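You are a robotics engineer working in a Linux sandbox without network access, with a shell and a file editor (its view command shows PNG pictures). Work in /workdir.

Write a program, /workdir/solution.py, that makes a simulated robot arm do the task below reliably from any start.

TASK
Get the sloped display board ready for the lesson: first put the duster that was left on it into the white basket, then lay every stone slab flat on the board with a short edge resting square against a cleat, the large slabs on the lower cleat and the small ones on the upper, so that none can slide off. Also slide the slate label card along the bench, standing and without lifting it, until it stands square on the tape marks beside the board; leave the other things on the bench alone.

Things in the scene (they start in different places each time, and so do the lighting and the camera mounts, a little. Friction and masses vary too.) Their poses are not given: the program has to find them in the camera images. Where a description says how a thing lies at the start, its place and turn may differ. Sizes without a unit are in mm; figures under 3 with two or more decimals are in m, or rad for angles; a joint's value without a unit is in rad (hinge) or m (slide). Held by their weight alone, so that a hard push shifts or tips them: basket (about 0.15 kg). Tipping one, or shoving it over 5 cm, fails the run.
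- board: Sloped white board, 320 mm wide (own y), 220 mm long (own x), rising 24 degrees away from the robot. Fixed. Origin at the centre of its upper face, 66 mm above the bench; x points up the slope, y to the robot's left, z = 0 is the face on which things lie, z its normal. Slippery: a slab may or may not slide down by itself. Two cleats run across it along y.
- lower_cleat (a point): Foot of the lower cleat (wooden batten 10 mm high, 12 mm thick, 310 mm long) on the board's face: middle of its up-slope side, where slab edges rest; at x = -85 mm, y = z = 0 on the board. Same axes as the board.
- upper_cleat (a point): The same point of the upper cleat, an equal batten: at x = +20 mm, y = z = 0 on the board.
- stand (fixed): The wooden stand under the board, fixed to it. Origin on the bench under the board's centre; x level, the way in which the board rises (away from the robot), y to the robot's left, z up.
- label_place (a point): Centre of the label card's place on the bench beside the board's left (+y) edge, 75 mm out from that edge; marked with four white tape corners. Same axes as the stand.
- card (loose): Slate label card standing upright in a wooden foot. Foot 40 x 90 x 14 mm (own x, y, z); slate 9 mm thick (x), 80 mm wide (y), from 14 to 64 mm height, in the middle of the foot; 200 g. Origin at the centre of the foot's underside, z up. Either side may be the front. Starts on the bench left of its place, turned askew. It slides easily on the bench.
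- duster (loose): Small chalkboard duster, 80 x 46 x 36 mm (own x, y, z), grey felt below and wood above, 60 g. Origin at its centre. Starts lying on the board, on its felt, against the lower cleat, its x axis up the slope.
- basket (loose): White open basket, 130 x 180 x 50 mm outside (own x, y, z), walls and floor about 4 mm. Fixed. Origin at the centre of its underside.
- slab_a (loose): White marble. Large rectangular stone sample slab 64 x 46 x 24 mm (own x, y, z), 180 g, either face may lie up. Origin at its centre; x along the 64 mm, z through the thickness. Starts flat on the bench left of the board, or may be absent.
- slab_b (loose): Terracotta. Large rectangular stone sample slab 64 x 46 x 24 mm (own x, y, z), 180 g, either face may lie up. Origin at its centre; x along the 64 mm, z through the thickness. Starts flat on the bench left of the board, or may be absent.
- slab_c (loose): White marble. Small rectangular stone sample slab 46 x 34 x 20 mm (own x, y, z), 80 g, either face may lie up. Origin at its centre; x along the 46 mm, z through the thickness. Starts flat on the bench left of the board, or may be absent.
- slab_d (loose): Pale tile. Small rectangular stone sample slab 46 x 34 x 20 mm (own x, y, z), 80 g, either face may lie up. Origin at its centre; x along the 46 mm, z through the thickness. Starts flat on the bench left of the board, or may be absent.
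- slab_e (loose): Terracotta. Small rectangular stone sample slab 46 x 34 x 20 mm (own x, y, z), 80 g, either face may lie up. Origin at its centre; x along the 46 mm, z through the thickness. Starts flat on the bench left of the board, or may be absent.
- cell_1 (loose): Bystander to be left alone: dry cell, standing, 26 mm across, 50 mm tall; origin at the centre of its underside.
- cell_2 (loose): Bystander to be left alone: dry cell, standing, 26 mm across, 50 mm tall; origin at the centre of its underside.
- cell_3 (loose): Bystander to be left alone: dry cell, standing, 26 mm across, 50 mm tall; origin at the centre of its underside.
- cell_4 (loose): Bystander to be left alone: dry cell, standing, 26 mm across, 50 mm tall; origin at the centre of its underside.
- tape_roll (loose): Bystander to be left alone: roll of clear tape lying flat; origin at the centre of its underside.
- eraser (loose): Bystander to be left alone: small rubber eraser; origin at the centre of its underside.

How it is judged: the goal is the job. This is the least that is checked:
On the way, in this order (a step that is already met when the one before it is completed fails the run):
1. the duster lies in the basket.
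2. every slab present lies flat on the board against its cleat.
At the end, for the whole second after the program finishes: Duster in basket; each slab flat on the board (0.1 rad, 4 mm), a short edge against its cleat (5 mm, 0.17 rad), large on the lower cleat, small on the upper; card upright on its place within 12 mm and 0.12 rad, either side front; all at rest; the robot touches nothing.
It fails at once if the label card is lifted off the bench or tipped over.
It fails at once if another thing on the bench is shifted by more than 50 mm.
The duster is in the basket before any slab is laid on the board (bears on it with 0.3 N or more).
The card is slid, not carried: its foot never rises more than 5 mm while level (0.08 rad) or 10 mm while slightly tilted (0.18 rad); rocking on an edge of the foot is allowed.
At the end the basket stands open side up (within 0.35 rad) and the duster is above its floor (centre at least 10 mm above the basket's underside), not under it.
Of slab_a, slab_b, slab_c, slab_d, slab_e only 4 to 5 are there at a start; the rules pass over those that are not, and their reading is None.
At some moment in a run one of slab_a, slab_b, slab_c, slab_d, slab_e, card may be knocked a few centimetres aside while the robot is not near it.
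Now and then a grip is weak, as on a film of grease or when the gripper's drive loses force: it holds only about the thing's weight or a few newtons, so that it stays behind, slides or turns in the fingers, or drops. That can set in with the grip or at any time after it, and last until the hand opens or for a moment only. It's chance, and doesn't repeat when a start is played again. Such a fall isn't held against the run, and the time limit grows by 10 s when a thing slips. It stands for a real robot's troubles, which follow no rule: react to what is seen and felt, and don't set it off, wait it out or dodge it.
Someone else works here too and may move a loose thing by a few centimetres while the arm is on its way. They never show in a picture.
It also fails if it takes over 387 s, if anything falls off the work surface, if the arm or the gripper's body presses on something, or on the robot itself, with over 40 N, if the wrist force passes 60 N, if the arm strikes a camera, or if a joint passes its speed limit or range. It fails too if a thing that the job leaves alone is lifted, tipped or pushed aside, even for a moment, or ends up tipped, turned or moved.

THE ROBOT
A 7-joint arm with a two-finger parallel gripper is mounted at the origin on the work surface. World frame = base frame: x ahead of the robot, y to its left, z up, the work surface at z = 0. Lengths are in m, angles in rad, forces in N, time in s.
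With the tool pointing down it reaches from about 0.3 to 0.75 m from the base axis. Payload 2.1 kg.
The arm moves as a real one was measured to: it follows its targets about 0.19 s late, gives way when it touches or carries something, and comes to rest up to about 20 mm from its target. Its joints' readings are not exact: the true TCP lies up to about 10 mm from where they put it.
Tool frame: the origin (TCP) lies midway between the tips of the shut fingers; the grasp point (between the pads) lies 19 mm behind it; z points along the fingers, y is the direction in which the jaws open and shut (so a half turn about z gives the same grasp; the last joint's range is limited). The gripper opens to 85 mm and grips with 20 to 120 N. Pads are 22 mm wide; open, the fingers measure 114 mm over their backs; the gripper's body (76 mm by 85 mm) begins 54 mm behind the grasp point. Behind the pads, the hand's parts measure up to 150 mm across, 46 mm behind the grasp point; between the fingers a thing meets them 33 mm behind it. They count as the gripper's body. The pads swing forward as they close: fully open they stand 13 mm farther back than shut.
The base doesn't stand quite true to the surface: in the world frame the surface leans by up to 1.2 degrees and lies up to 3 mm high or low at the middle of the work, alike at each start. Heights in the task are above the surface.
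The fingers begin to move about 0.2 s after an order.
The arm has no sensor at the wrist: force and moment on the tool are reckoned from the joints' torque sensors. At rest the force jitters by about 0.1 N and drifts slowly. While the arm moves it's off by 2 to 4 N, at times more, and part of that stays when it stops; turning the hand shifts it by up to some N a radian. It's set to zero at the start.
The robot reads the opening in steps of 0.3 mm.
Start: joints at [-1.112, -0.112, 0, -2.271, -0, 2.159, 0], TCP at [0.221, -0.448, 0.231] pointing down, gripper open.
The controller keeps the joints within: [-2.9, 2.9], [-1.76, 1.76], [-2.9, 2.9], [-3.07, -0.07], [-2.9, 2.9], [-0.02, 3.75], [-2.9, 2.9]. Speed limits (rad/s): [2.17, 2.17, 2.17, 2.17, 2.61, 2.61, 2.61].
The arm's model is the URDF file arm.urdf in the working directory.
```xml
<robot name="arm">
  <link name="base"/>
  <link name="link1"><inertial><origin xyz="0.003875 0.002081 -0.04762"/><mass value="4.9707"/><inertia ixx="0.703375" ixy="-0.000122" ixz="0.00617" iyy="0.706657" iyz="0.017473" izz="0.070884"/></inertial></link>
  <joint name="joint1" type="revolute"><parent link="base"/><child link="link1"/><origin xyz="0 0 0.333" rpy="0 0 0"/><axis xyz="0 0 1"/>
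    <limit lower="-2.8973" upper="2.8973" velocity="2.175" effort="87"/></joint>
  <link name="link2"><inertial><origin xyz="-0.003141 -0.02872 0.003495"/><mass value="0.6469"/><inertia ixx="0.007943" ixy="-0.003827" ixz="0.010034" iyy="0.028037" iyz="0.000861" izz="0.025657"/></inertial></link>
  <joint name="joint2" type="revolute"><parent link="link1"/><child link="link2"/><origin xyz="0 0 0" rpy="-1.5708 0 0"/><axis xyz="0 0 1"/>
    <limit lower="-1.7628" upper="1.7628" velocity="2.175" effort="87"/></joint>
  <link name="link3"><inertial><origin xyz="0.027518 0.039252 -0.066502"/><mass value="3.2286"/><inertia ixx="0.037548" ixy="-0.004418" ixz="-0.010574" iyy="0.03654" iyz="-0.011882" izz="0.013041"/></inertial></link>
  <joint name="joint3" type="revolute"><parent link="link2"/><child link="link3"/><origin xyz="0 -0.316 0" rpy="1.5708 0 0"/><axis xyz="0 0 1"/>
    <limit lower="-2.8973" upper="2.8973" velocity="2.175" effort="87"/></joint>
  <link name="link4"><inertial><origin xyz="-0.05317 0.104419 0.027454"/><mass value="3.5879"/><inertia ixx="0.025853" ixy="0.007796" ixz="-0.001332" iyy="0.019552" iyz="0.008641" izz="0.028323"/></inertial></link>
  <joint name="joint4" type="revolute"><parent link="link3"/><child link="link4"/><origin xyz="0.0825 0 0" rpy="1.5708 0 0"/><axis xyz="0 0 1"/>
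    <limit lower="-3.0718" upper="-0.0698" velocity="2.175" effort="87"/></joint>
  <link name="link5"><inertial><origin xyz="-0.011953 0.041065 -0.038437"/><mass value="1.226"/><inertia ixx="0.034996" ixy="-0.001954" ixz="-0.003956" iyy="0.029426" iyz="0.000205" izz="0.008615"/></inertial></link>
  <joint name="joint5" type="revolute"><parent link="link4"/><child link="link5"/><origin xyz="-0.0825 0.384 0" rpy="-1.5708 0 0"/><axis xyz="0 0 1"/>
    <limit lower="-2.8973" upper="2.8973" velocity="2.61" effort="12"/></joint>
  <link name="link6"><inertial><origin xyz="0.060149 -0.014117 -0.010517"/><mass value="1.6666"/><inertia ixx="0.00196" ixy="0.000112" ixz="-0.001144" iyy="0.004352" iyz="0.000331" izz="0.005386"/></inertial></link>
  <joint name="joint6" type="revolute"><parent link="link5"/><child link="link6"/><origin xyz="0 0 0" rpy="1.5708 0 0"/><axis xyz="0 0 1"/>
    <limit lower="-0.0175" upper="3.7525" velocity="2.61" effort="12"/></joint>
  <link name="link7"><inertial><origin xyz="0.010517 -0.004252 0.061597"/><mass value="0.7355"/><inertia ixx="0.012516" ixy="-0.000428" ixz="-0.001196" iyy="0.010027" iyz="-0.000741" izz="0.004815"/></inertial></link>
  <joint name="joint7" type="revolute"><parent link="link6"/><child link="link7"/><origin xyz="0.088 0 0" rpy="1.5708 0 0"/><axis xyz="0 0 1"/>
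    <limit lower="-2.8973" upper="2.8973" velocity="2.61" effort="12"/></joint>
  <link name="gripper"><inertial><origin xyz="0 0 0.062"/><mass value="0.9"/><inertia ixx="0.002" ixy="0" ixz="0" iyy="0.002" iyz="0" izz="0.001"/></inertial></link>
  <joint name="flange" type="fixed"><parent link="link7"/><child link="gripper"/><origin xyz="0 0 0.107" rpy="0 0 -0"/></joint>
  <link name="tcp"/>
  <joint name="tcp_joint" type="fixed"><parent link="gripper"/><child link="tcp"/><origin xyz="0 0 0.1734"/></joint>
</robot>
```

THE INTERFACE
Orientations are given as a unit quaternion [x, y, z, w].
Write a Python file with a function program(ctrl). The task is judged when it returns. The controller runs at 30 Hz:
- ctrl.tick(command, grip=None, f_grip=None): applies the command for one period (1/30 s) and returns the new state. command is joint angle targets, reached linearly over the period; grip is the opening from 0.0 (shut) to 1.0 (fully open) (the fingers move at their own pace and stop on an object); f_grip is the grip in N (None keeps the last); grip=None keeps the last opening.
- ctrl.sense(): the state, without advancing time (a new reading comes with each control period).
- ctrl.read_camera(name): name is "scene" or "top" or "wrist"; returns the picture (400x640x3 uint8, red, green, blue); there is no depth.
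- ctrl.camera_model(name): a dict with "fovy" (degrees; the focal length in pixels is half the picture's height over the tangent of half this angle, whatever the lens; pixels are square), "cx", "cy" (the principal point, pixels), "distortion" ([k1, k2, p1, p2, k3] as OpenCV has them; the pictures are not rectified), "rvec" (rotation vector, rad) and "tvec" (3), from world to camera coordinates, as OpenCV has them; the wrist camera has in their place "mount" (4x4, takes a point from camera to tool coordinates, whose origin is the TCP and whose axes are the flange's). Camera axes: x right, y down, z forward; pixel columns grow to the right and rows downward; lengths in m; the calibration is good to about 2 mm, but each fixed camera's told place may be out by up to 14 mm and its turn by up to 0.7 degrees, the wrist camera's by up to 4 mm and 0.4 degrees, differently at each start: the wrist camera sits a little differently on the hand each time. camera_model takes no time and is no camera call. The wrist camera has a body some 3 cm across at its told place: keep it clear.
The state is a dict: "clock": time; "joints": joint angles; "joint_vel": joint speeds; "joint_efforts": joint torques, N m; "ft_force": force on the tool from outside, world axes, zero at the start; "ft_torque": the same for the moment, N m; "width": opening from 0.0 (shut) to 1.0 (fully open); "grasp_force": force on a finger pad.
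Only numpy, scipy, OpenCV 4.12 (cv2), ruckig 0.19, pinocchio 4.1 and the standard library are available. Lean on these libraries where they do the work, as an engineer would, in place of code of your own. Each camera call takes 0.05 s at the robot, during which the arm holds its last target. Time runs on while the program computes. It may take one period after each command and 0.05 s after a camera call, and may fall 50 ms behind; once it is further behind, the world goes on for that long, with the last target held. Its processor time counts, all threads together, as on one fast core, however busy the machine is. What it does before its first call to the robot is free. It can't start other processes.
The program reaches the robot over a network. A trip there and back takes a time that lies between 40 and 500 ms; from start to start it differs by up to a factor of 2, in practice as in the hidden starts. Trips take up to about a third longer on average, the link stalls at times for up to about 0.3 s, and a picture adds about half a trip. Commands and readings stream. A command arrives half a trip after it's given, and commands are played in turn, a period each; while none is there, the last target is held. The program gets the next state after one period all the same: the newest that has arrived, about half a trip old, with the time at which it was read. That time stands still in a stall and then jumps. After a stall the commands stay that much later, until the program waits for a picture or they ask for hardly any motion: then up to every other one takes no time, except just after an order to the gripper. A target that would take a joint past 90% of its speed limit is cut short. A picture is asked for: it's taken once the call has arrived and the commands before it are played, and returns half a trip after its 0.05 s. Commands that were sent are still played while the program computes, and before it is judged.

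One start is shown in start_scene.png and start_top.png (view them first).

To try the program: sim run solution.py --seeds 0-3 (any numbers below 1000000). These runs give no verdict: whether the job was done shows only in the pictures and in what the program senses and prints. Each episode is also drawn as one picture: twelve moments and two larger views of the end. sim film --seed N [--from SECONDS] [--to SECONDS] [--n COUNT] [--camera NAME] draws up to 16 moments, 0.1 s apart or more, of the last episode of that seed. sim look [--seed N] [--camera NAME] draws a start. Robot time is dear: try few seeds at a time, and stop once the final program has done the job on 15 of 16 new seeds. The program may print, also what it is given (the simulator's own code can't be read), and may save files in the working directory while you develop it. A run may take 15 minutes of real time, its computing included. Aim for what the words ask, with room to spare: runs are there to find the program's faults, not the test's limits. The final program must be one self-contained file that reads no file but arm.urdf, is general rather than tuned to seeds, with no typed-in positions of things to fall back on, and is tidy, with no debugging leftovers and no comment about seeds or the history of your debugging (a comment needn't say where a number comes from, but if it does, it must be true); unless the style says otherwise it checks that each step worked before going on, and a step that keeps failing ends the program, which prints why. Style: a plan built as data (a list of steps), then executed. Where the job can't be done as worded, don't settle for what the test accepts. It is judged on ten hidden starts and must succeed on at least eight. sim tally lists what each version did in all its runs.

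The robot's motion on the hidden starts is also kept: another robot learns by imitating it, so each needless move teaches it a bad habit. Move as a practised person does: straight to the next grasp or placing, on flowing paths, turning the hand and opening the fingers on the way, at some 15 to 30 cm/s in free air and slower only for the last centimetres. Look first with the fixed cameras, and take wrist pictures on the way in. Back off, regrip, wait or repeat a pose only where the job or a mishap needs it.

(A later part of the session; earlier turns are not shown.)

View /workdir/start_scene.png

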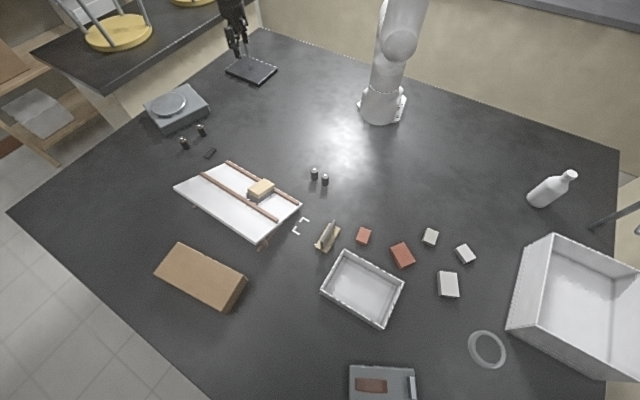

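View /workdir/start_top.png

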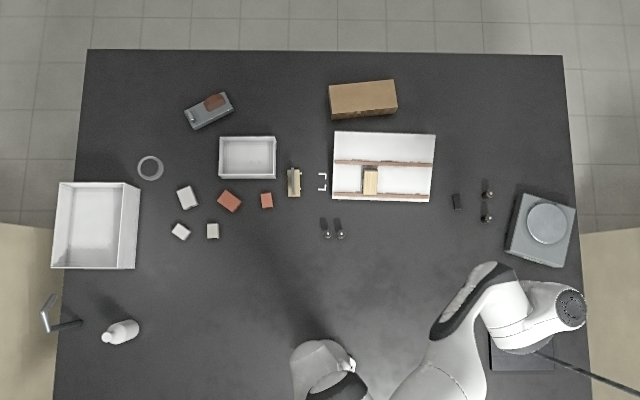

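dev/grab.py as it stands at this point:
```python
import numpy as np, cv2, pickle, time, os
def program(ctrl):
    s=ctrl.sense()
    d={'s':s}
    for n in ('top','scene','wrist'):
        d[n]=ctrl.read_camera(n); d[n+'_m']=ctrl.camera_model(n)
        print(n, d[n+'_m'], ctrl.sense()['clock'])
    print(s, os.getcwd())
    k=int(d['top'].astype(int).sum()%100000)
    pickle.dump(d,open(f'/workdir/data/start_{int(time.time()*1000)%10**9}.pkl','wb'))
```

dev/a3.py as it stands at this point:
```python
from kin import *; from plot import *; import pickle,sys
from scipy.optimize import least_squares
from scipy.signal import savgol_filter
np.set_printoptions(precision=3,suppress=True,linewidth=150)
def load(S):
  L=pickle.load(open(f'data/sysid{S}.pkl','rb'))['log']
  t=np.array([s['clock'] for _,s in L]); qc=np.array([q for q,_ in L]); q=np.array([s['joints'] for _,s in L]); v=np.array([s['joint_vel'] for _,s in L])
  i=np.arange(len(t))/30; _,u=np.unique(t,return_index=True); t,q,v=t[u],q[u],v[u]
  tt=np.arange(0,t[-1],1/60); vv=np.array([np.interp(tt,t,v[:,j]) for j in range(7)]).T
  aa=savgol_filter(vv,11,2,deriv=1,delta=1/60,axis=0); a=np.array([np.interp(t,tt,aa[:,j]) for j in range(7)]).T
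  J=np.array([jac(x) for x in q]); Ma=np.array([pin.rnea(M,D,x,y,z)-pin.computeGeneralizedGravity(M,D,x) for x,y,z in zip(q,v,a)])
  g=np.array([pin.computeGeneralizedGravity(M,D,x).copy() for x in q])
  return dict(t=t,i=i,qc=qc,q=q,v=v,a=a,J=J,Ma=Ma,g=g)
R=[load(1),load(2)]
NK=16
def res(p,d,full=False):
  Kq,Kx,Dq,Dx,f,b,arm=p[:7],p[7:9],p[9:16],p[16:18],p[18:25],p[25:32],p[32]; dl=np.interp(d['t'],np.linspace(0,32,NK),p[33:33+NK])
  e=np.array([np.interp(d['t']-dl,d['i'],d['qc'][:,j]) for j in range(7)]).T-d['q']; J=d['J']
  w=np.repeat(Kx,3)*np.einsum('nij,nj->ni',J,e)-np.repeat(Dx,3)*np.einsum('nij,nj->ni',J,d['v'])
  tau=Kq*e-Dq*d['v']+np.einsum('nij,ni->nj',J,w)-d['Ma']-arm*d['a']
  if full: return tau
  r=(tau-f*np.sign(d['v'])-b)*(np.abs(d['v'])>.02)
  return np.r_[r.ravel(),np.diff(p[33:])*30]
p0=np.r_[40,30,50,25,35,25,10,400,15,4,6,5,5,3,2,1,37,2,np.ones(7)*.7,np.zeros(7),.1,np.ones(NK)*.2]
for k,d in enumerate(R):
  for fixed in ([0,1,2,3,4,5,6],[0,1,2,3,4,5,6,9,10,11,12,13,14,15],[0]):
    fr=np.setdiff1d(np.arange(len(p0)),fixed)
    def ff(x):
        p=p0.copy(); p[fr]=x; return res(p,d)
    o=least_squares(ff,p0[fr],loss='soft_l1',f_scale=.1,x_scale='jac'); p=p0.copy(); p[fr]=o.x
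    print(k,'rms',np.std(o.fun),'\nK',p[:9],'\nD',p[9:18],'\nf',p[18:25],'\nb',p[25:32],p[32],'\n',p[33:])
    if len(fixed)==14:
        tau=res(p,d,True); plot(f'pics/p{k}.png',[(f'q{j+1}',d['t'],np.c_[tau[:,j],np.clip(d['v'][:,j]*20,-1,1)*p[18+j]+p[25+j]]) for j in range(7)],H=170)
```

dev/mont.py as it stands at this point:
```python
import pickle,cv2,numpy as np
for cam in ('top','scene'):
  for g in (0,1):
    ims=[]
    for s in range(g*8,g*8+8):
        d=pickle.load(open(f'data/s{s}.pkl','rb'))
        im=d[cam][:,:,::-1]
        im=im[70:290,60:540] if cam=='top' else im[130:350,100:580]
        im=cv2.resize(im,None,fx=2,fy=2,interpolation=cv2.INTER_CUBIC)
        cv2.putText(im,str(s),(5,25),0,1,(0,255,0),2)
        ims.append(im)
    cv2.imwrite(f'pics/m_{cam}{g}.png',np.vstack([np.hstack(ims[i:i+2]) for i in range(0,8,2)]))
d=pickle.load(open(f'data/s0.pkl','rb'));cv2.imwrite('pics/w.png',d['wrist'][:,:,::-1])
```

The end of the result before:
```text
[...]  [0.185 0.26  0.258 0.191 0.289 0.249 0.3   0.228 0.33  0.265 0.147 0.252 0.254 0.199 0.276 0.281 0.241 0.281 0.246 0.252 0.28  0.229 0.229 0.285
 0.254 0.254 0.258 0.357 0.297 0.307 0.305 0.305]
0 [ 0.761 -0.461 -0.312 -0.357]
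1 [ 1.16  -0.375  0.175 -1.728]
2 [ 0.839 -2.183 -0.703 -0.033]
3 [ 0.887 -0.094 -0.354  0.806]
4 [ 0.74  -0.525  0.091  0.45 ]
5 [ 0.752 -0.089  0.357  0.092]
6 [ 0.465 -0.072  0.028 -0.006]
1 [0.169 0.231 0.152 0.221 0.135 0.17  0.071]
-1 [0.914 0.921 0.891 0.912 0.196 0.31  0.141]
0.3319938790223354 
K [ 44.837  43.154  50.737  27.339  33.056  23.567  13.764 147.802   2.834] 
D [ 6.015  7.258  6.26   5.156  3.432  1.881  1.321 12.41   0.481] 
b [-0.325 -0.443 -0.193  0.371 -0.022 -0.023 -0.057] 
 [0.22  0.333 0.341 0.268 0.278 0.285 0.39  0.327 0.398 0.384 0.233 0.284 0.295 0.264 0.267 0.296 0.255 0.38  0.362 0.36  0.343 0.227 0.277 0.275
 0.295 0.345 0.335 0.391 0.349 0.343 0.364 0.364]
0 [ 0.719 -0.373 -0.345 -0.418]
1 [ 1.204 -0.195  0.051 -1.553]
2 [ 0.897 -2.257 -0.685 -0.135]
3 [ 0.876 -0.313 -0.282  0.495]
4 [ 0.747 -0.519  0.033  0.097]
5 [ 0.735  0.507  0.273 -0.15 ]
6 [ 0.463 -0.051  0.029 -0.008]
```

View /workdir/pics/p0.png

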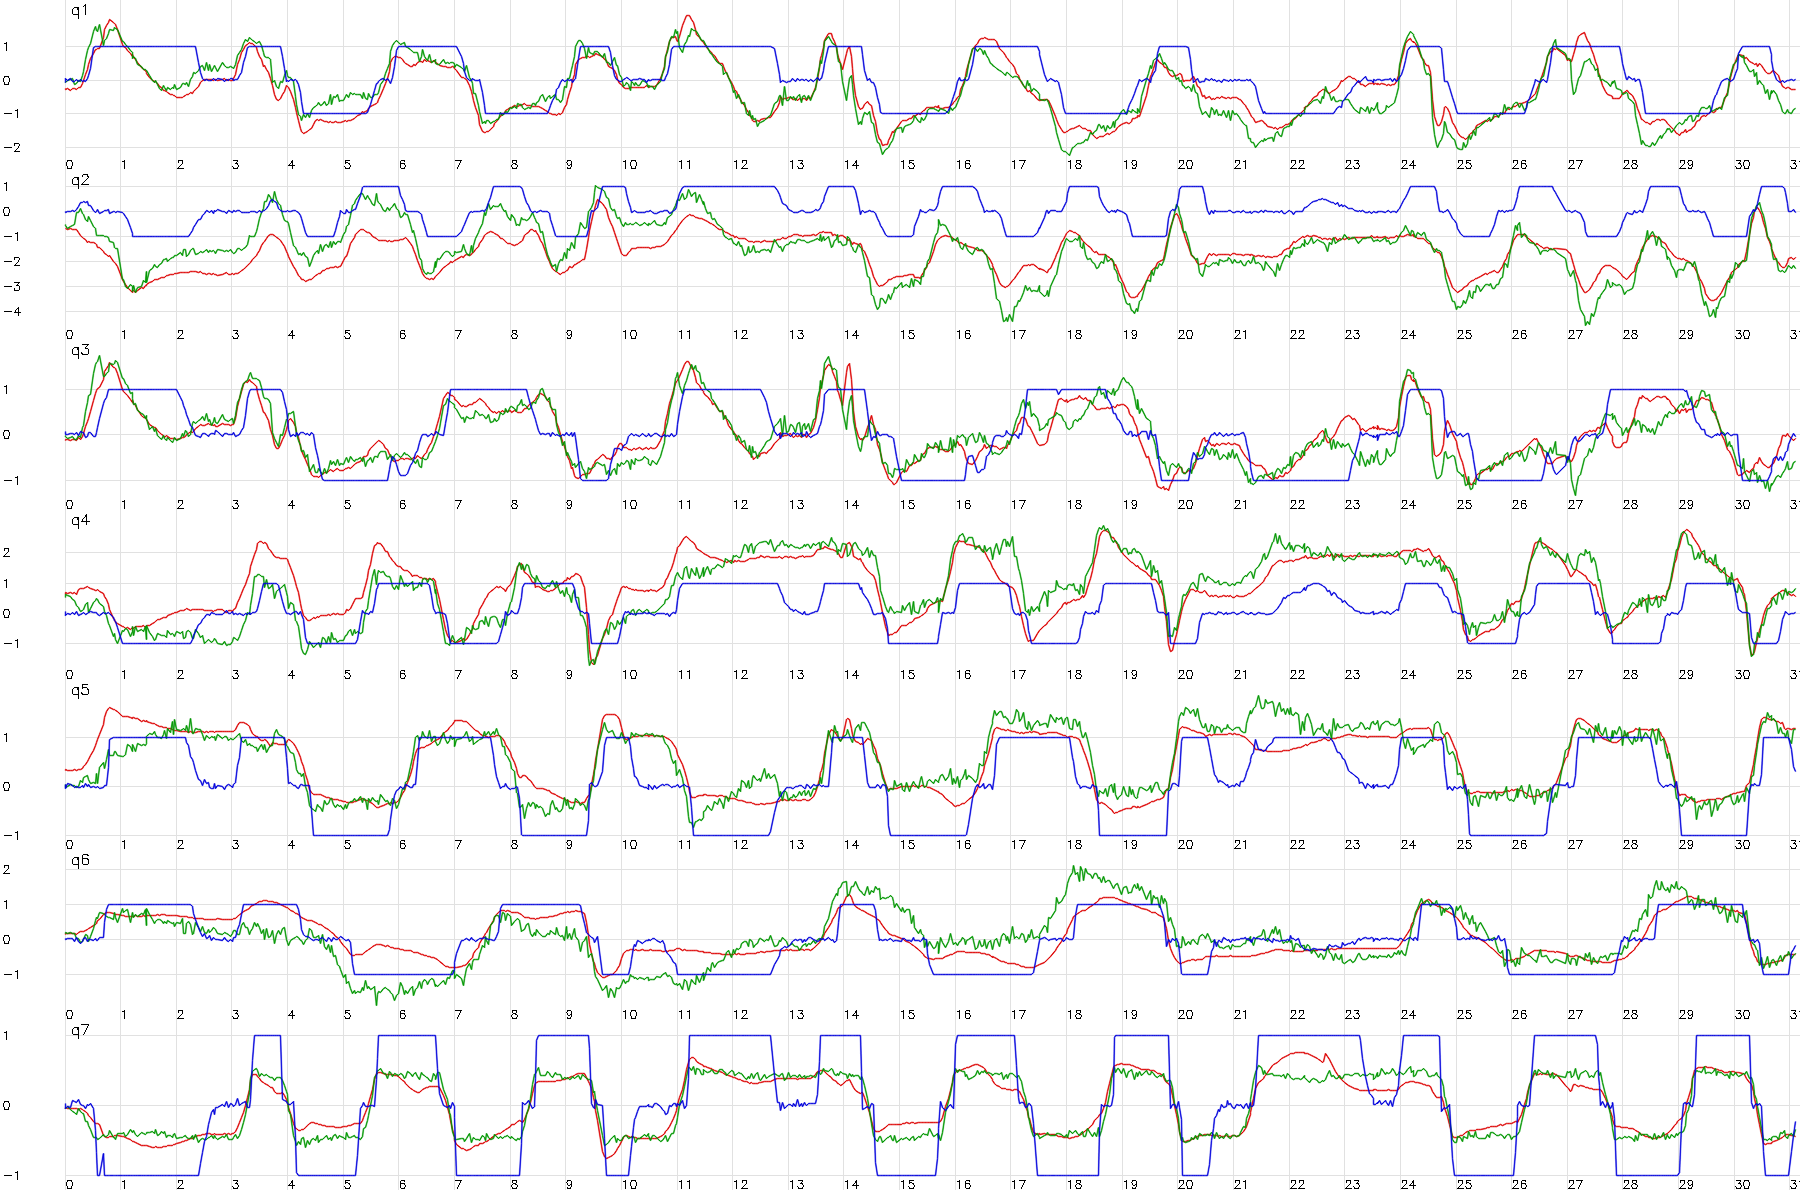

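```bash
cd /workdir; cat > dev/a5.py <<'E'
exec(open('dev/a3.py').read().split('NK=16')[0])
NK=22; dt=1/120
def prep(d):
    tt=np.arange(0,d['t'][-1],dt); q=np.array([np.interp(tt,d['t'],d['q'][:,j]) for j in range(7)]).T
    v=np.array([np.interp(tt,d['t'],d['v'][:,j]) for j in range(7)]).T
    d['tt']=tt; d['qq']=q; d['JJ']=np.array([jac(x) for x in q])
    Ms=[]
    for x in q:
        m=pin.crba(M,D,x); Ms.append(np.triu(m)+np.triu(m,1).T)
    d['MM']=np.array(Ms); d['gg']=np.array([pin.computeGeneralizedGravity(M,D,x).copy() for x in q])
    d['cc']=np.array([pin.nonLinearEffects(M,D,x,y).copy() for x,y in zip(q,v)])-d['gg']
def sim(P,d):
    B=len(P); Kq,Kx,Dq,Dx,f,arm,m,gs,b=P[:,:7],np.repeat(P[:,7:9],3,1),P[:,9:16],np.repeat(P[:,16:18],3,1),P[:,18:25],P[:,25],P[:,26],P[:,27],P[:,28:35]
    tt=d['tt']; dl=np.array([np.interp(tt,np.linspace(0,32,NK),p[35:]) for p in P])
    QC=np.stack([np.interp(tt-dl,d['i'],d['qc'][:,j]) for j in range(7)],-1)
    q=np.tile(d['qq'][0],(B,1)); v=q*0; out=[]; I=np.eye(7); lam=q*0
    for n in range(len(tt)):
        J=d['JJ'][n]; e=QC[:,n]-q
        tau=Kq*e+(Kx*(e@J.T))@J-m[:,None]*9.81*J[2]-gs[:,None]*d['gg'][n]-b-d['cc'][n]
        Mm=d['MM'][n]+arm[:,None,None]*I; A=Mm+dt*(Dq[:,:,None]*I+(J.T*Dx[:,None,:])@J)
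        r=np.einsum('bij,bj->bi',Mm,v)+dt*tau; w=v
        for it in range(3):
            w=np.linalg.solve(A+dt*(f/np.maximum(np.abs(w),.004))[:,:,None]*I,r[...,None])[...,0]
        v=w; q=q+dt*v; out.append(q)
    return np.array(out).transpose(1,0,2)
p0=np.r_[50,40,55,30,40,30,13,200,5,6,7,6,6,3.5,2.4,1.3,20,.6,.75,1.2,.85,.88,.75,.74,.46,.1,.2,0,np.zeros(7),np.ones(NK)*.27]
sc=np.r_[p0[:25]*.5,.1,.3,.02,np.ones(7)*.05,np.ones(NK)*.1]; sc[18:25]=.03
for k,d in enumerate(R):
    prep(d)
    def res(P):
        e=(sim(P,d)-d['qq'])[:,::4]; x=np.einsum('nij,bnj->bni',d['JJ'][::4,:3],e)
        return np.c_[e.reshape(len(P),-1)/.004,x.reshape(len(P),-1)/.002,(P-p0)/sc*3]
    def jc(p):
        r=res(np.vstack([p,p+np.diag(sc*.01)])); return ((r[1:]-r[0])/(sc*.01)[:,None]).T
    o=least_squares(lambda p:res(p[None])[0],p0,jc,loss='soft_l1',x_scale=sc,max_nfev=14); p=o.x
    print(np.std(o.fun),'\nK',p[:9],'\nD',p[9:18],'\nf',p[18:25],'arm m gs',p[25:28],'\nb',p[28:35],'\n',p[35:])
    e=sim(p[None],d)[0]-d['qq']; x=np.einsum('nij,nj->ni',d['JJ'][:,:3],e); print(e.std(0),x.std(0)*1e3)
E
OMP_NUM_THREADS=1 python3 dev/a5.py
```

```bash
cd /workdir; for s in $(seq 16 59); do sim run dev/grab.py --seeds $s >/dev/null; mv data/start_[0-9]*.pkl data/s$s.pkl; done; cat > dev/mont.py <<'E'
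import pickle,cv2,numpy as np
ims=[]
for s in range(16,60):
    d=pickle.load(open(f'data/s{s}.pkl','rb'))
    im=d['top'][:,:,::-1][100:270,140:500].copy()
    im=cv2.resize(im,None,fx=1.35,fy=1.35,interpolation=cv2.INTER_CUBIC)
    cv2.putText(im,str(s),(5,25),0,.7,(0,255,0),2)
    ims.append(im)
cv2.imwrite(f'pics/m0.png',np.vstack([np.hstack(ims[i:i+4]) for i in range(0,24,4)]))
cv2.imwrite(f'pics/m1.png',np.vstack([np.hstack(ims[i:i+4]) for i in range(24,44,4)]))
E
python3 dev/mont.py
```

View /workdir/pics/m0.png

View /workdir/pics/m1.png

```text
1.020535239969268 
K [ 49.144  38.306  52.463  34.663  48.031  40.972  14.07  316.122  11.194] 
D [ 6.869  7.17   5.465  8.007  5.271  3.036  1.572 31.672  1.695] 
f [0.754 1.181 0.853 0.972 0.922 1.371 0.457] arm m gs [0.032 0.157 0.016] 
b [-0.132 -0.224  0.081 -0.607  0.175 -0.316  0.07 ] 
 [0.261 0.265 0.223 0.27  0.267 0.268 0.274 0.253 0.247 0.238 0.281 0.262 0.269 0.269 0.242 0.245 0.269 0.246 0.317 0.319 0.314 0.351]
[0.002 0.002 0.002 0.003 0.003 0.002 0.003] [1.109 1.59  0.974]
0.877561054104594 
K [ 49.487  35.763  52.306  31.349  41.603  33.021  13.897 276.414  11.391] 
D [ 7.314  7.092  5.923  7.356  5.296  3.053  1.617 29.814  1.867] 
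f [0.747 1.093 0.852 0.885 0.777 1.095 0.455] arm m gs [0.046 0.076 0.019] 
b [-0.124 -0.372  0.085 -0.401  0.169 -0.224  0.06 ] 
 [0.341 0.338 0.284 0.272 0.369 0.351 0.376 0.291 0.278 0.257 0.286 0.29  0.377 0.374 0.231 0.29  0.284 0.339 0.362 0.358 0.358 0.369]
[0.002 0.002 0.002 0.003 0.003 0.002 0.003] [1.463 1.631 1.192]
/workdir/dev/a5.py:32: RuntimeWarning: overflow encountered in divide
  return np.c_[e.reshape(len(P),-1)/.004,x.reshape(len(P),-1)/.002,(P-p0)/sc*3]
```

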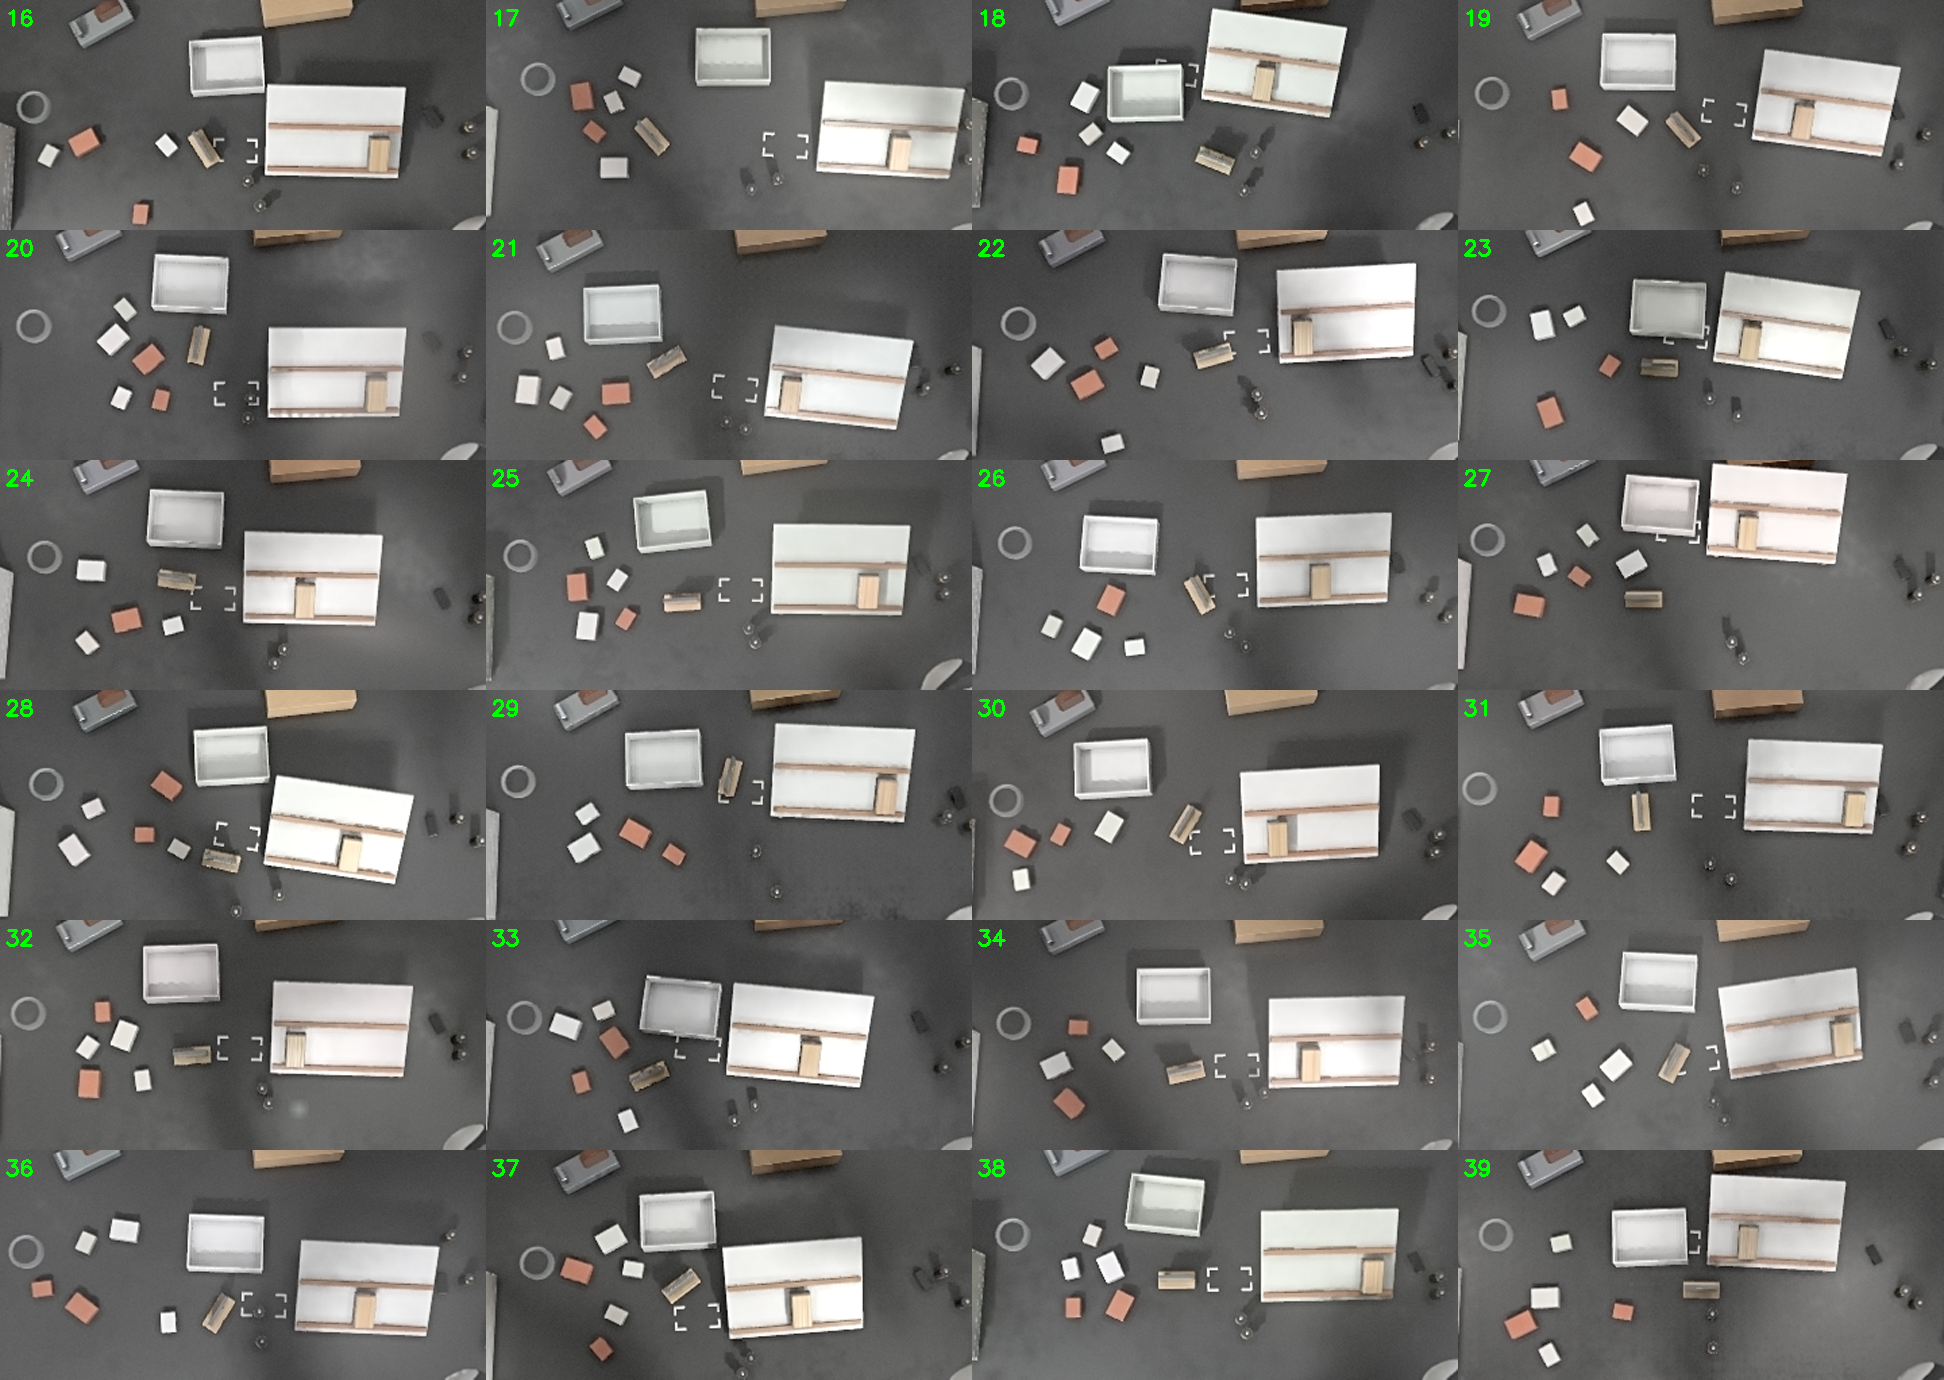

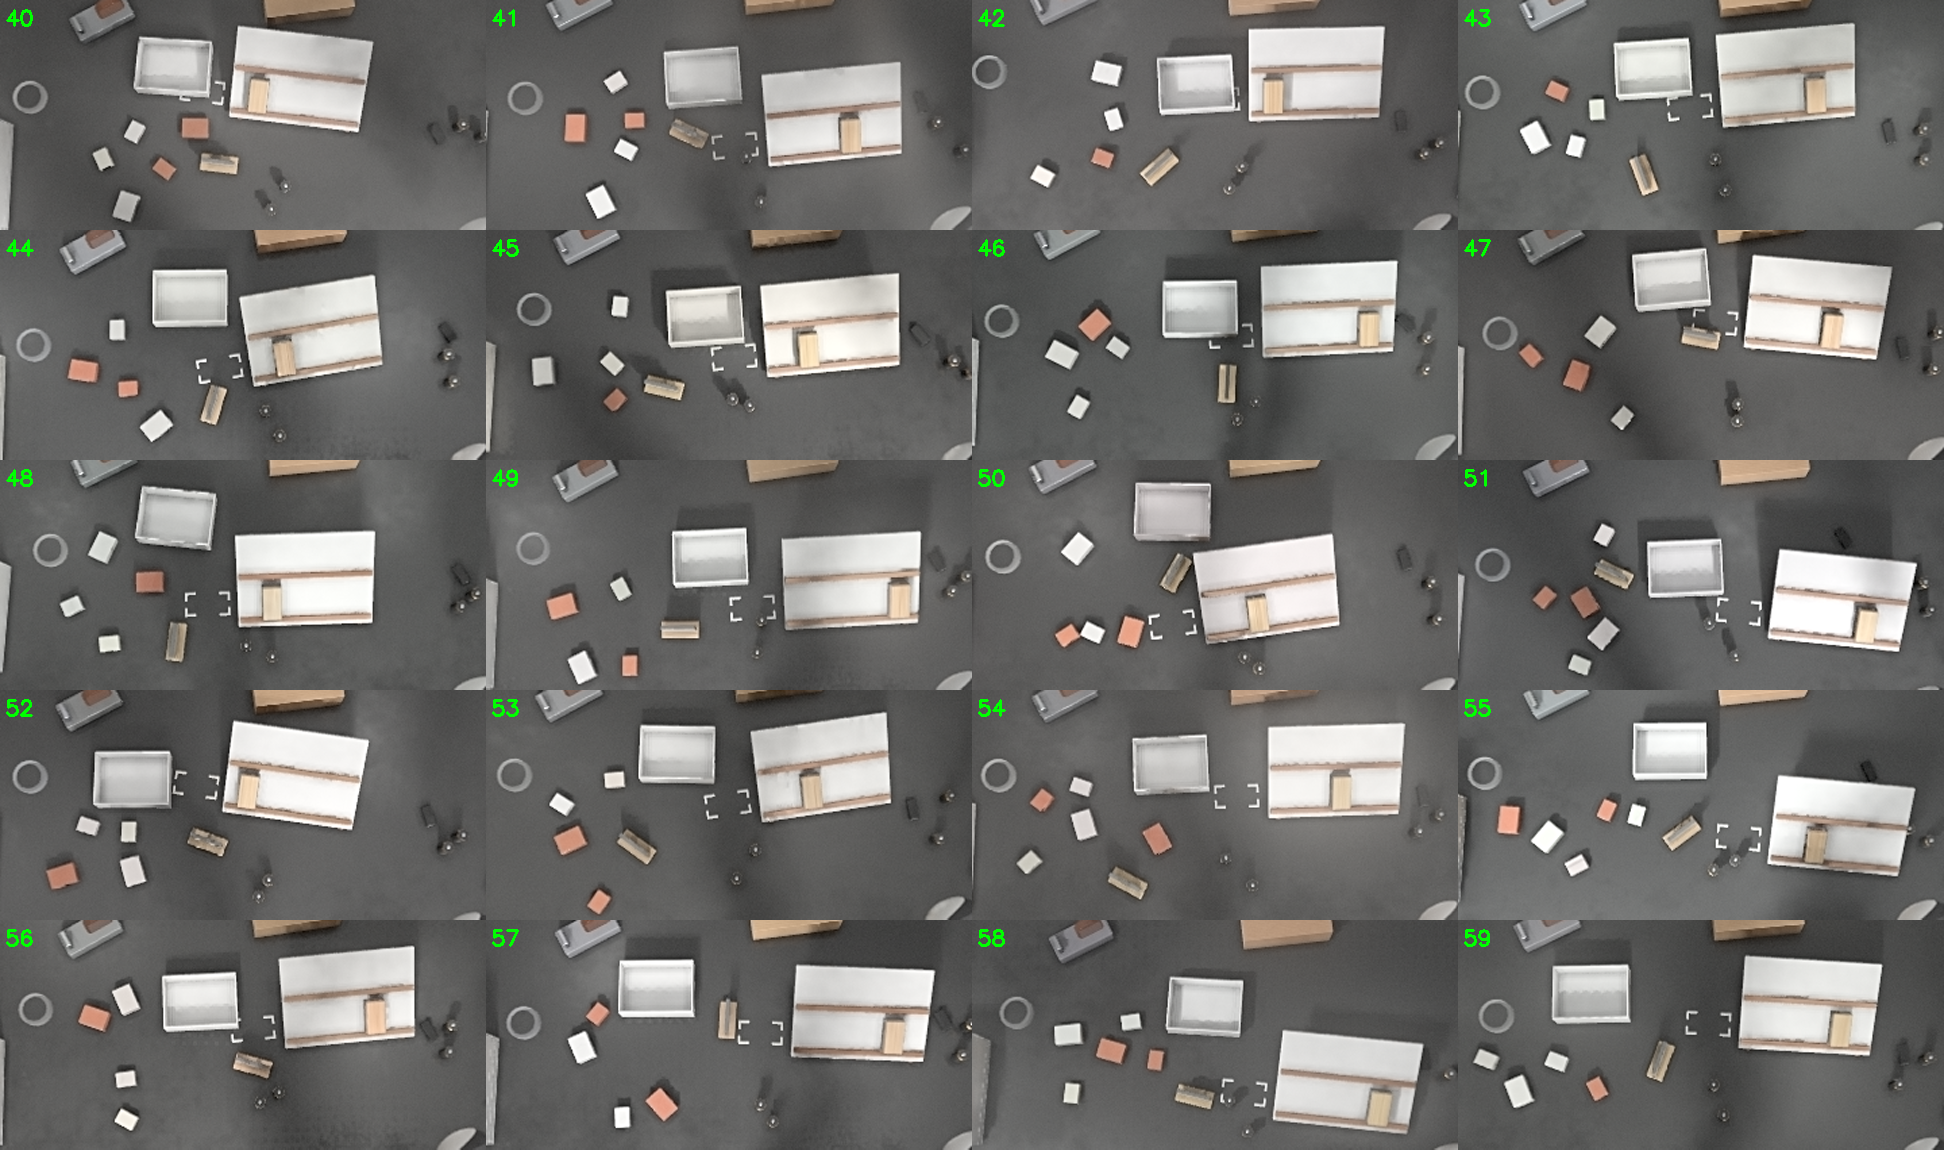

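```bash
cd /workdir; cat > dev/z.py <<'E'
import pickle,cv2,numpy as np
d=pickle.load(open('data/sysid0.pkl','rb'))
P=[x[-1][:,:,::-1] for x in d['pics']]
z=lambda im,y,x,f=4:cv2.resize(im[y:y+600//f,x:x+900//f],None,fx=f,fy=f,interpolation=cv2.INTER_CUBIC)
cv2.imwrite('pics/z.png',np.vstack([np.hstack([z(P[2],150,170),z(P[3],130,0)]),np.hstack([z(P[8],100,80,3),z(d['top'][:,:,::-1],120,290,5)])]))
ims=[pickle.load(open(f'data/s{s}.pkl','rb'))['wrist'][230:330,170:530,::-1] for s in range(20)]
ims=[im.copy() for im in ims]
for im in ims:
    im[22,:]=(0,255,0); im[:,81]=(0,255,0); im[:,265]=(0,255,0)
cv2.imwrite('pics/z2.png',np.vstack([np.hstack(ims[i:i+4]) for i in range(0,20,4)]))
E
python3 dev/z.py
```

View /workdir/pics/z.png

View /workdir/pics/z2.png

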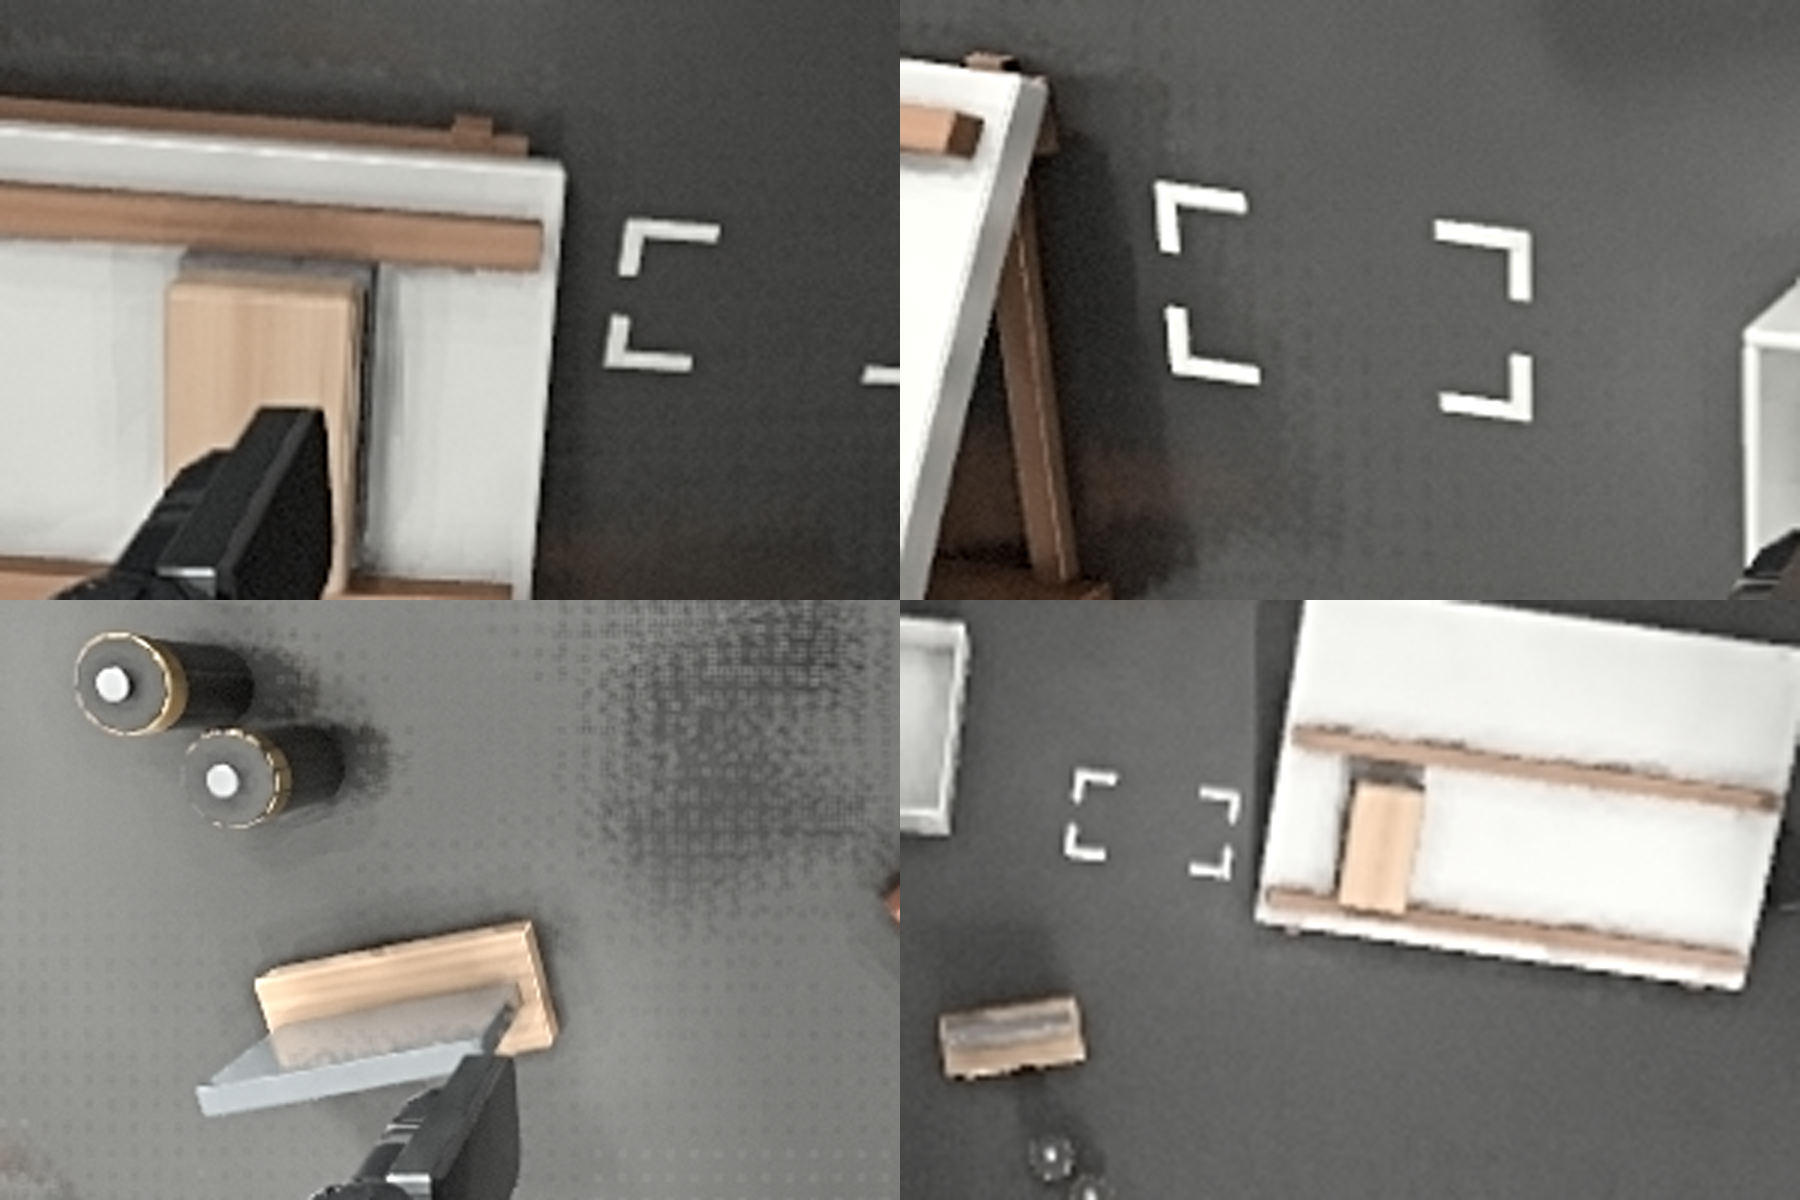

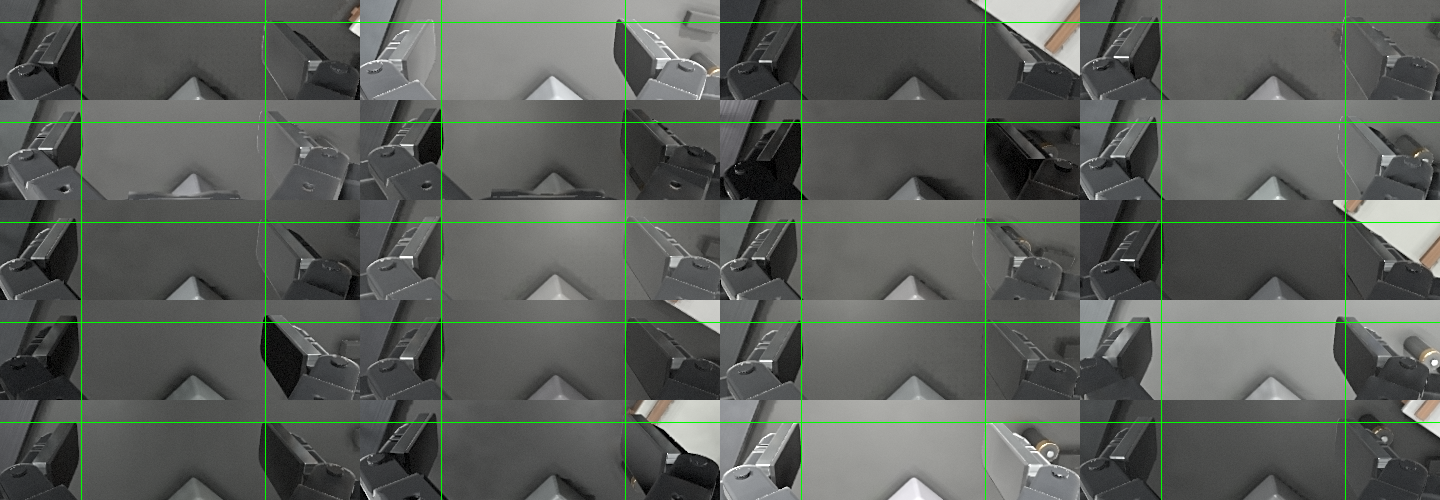

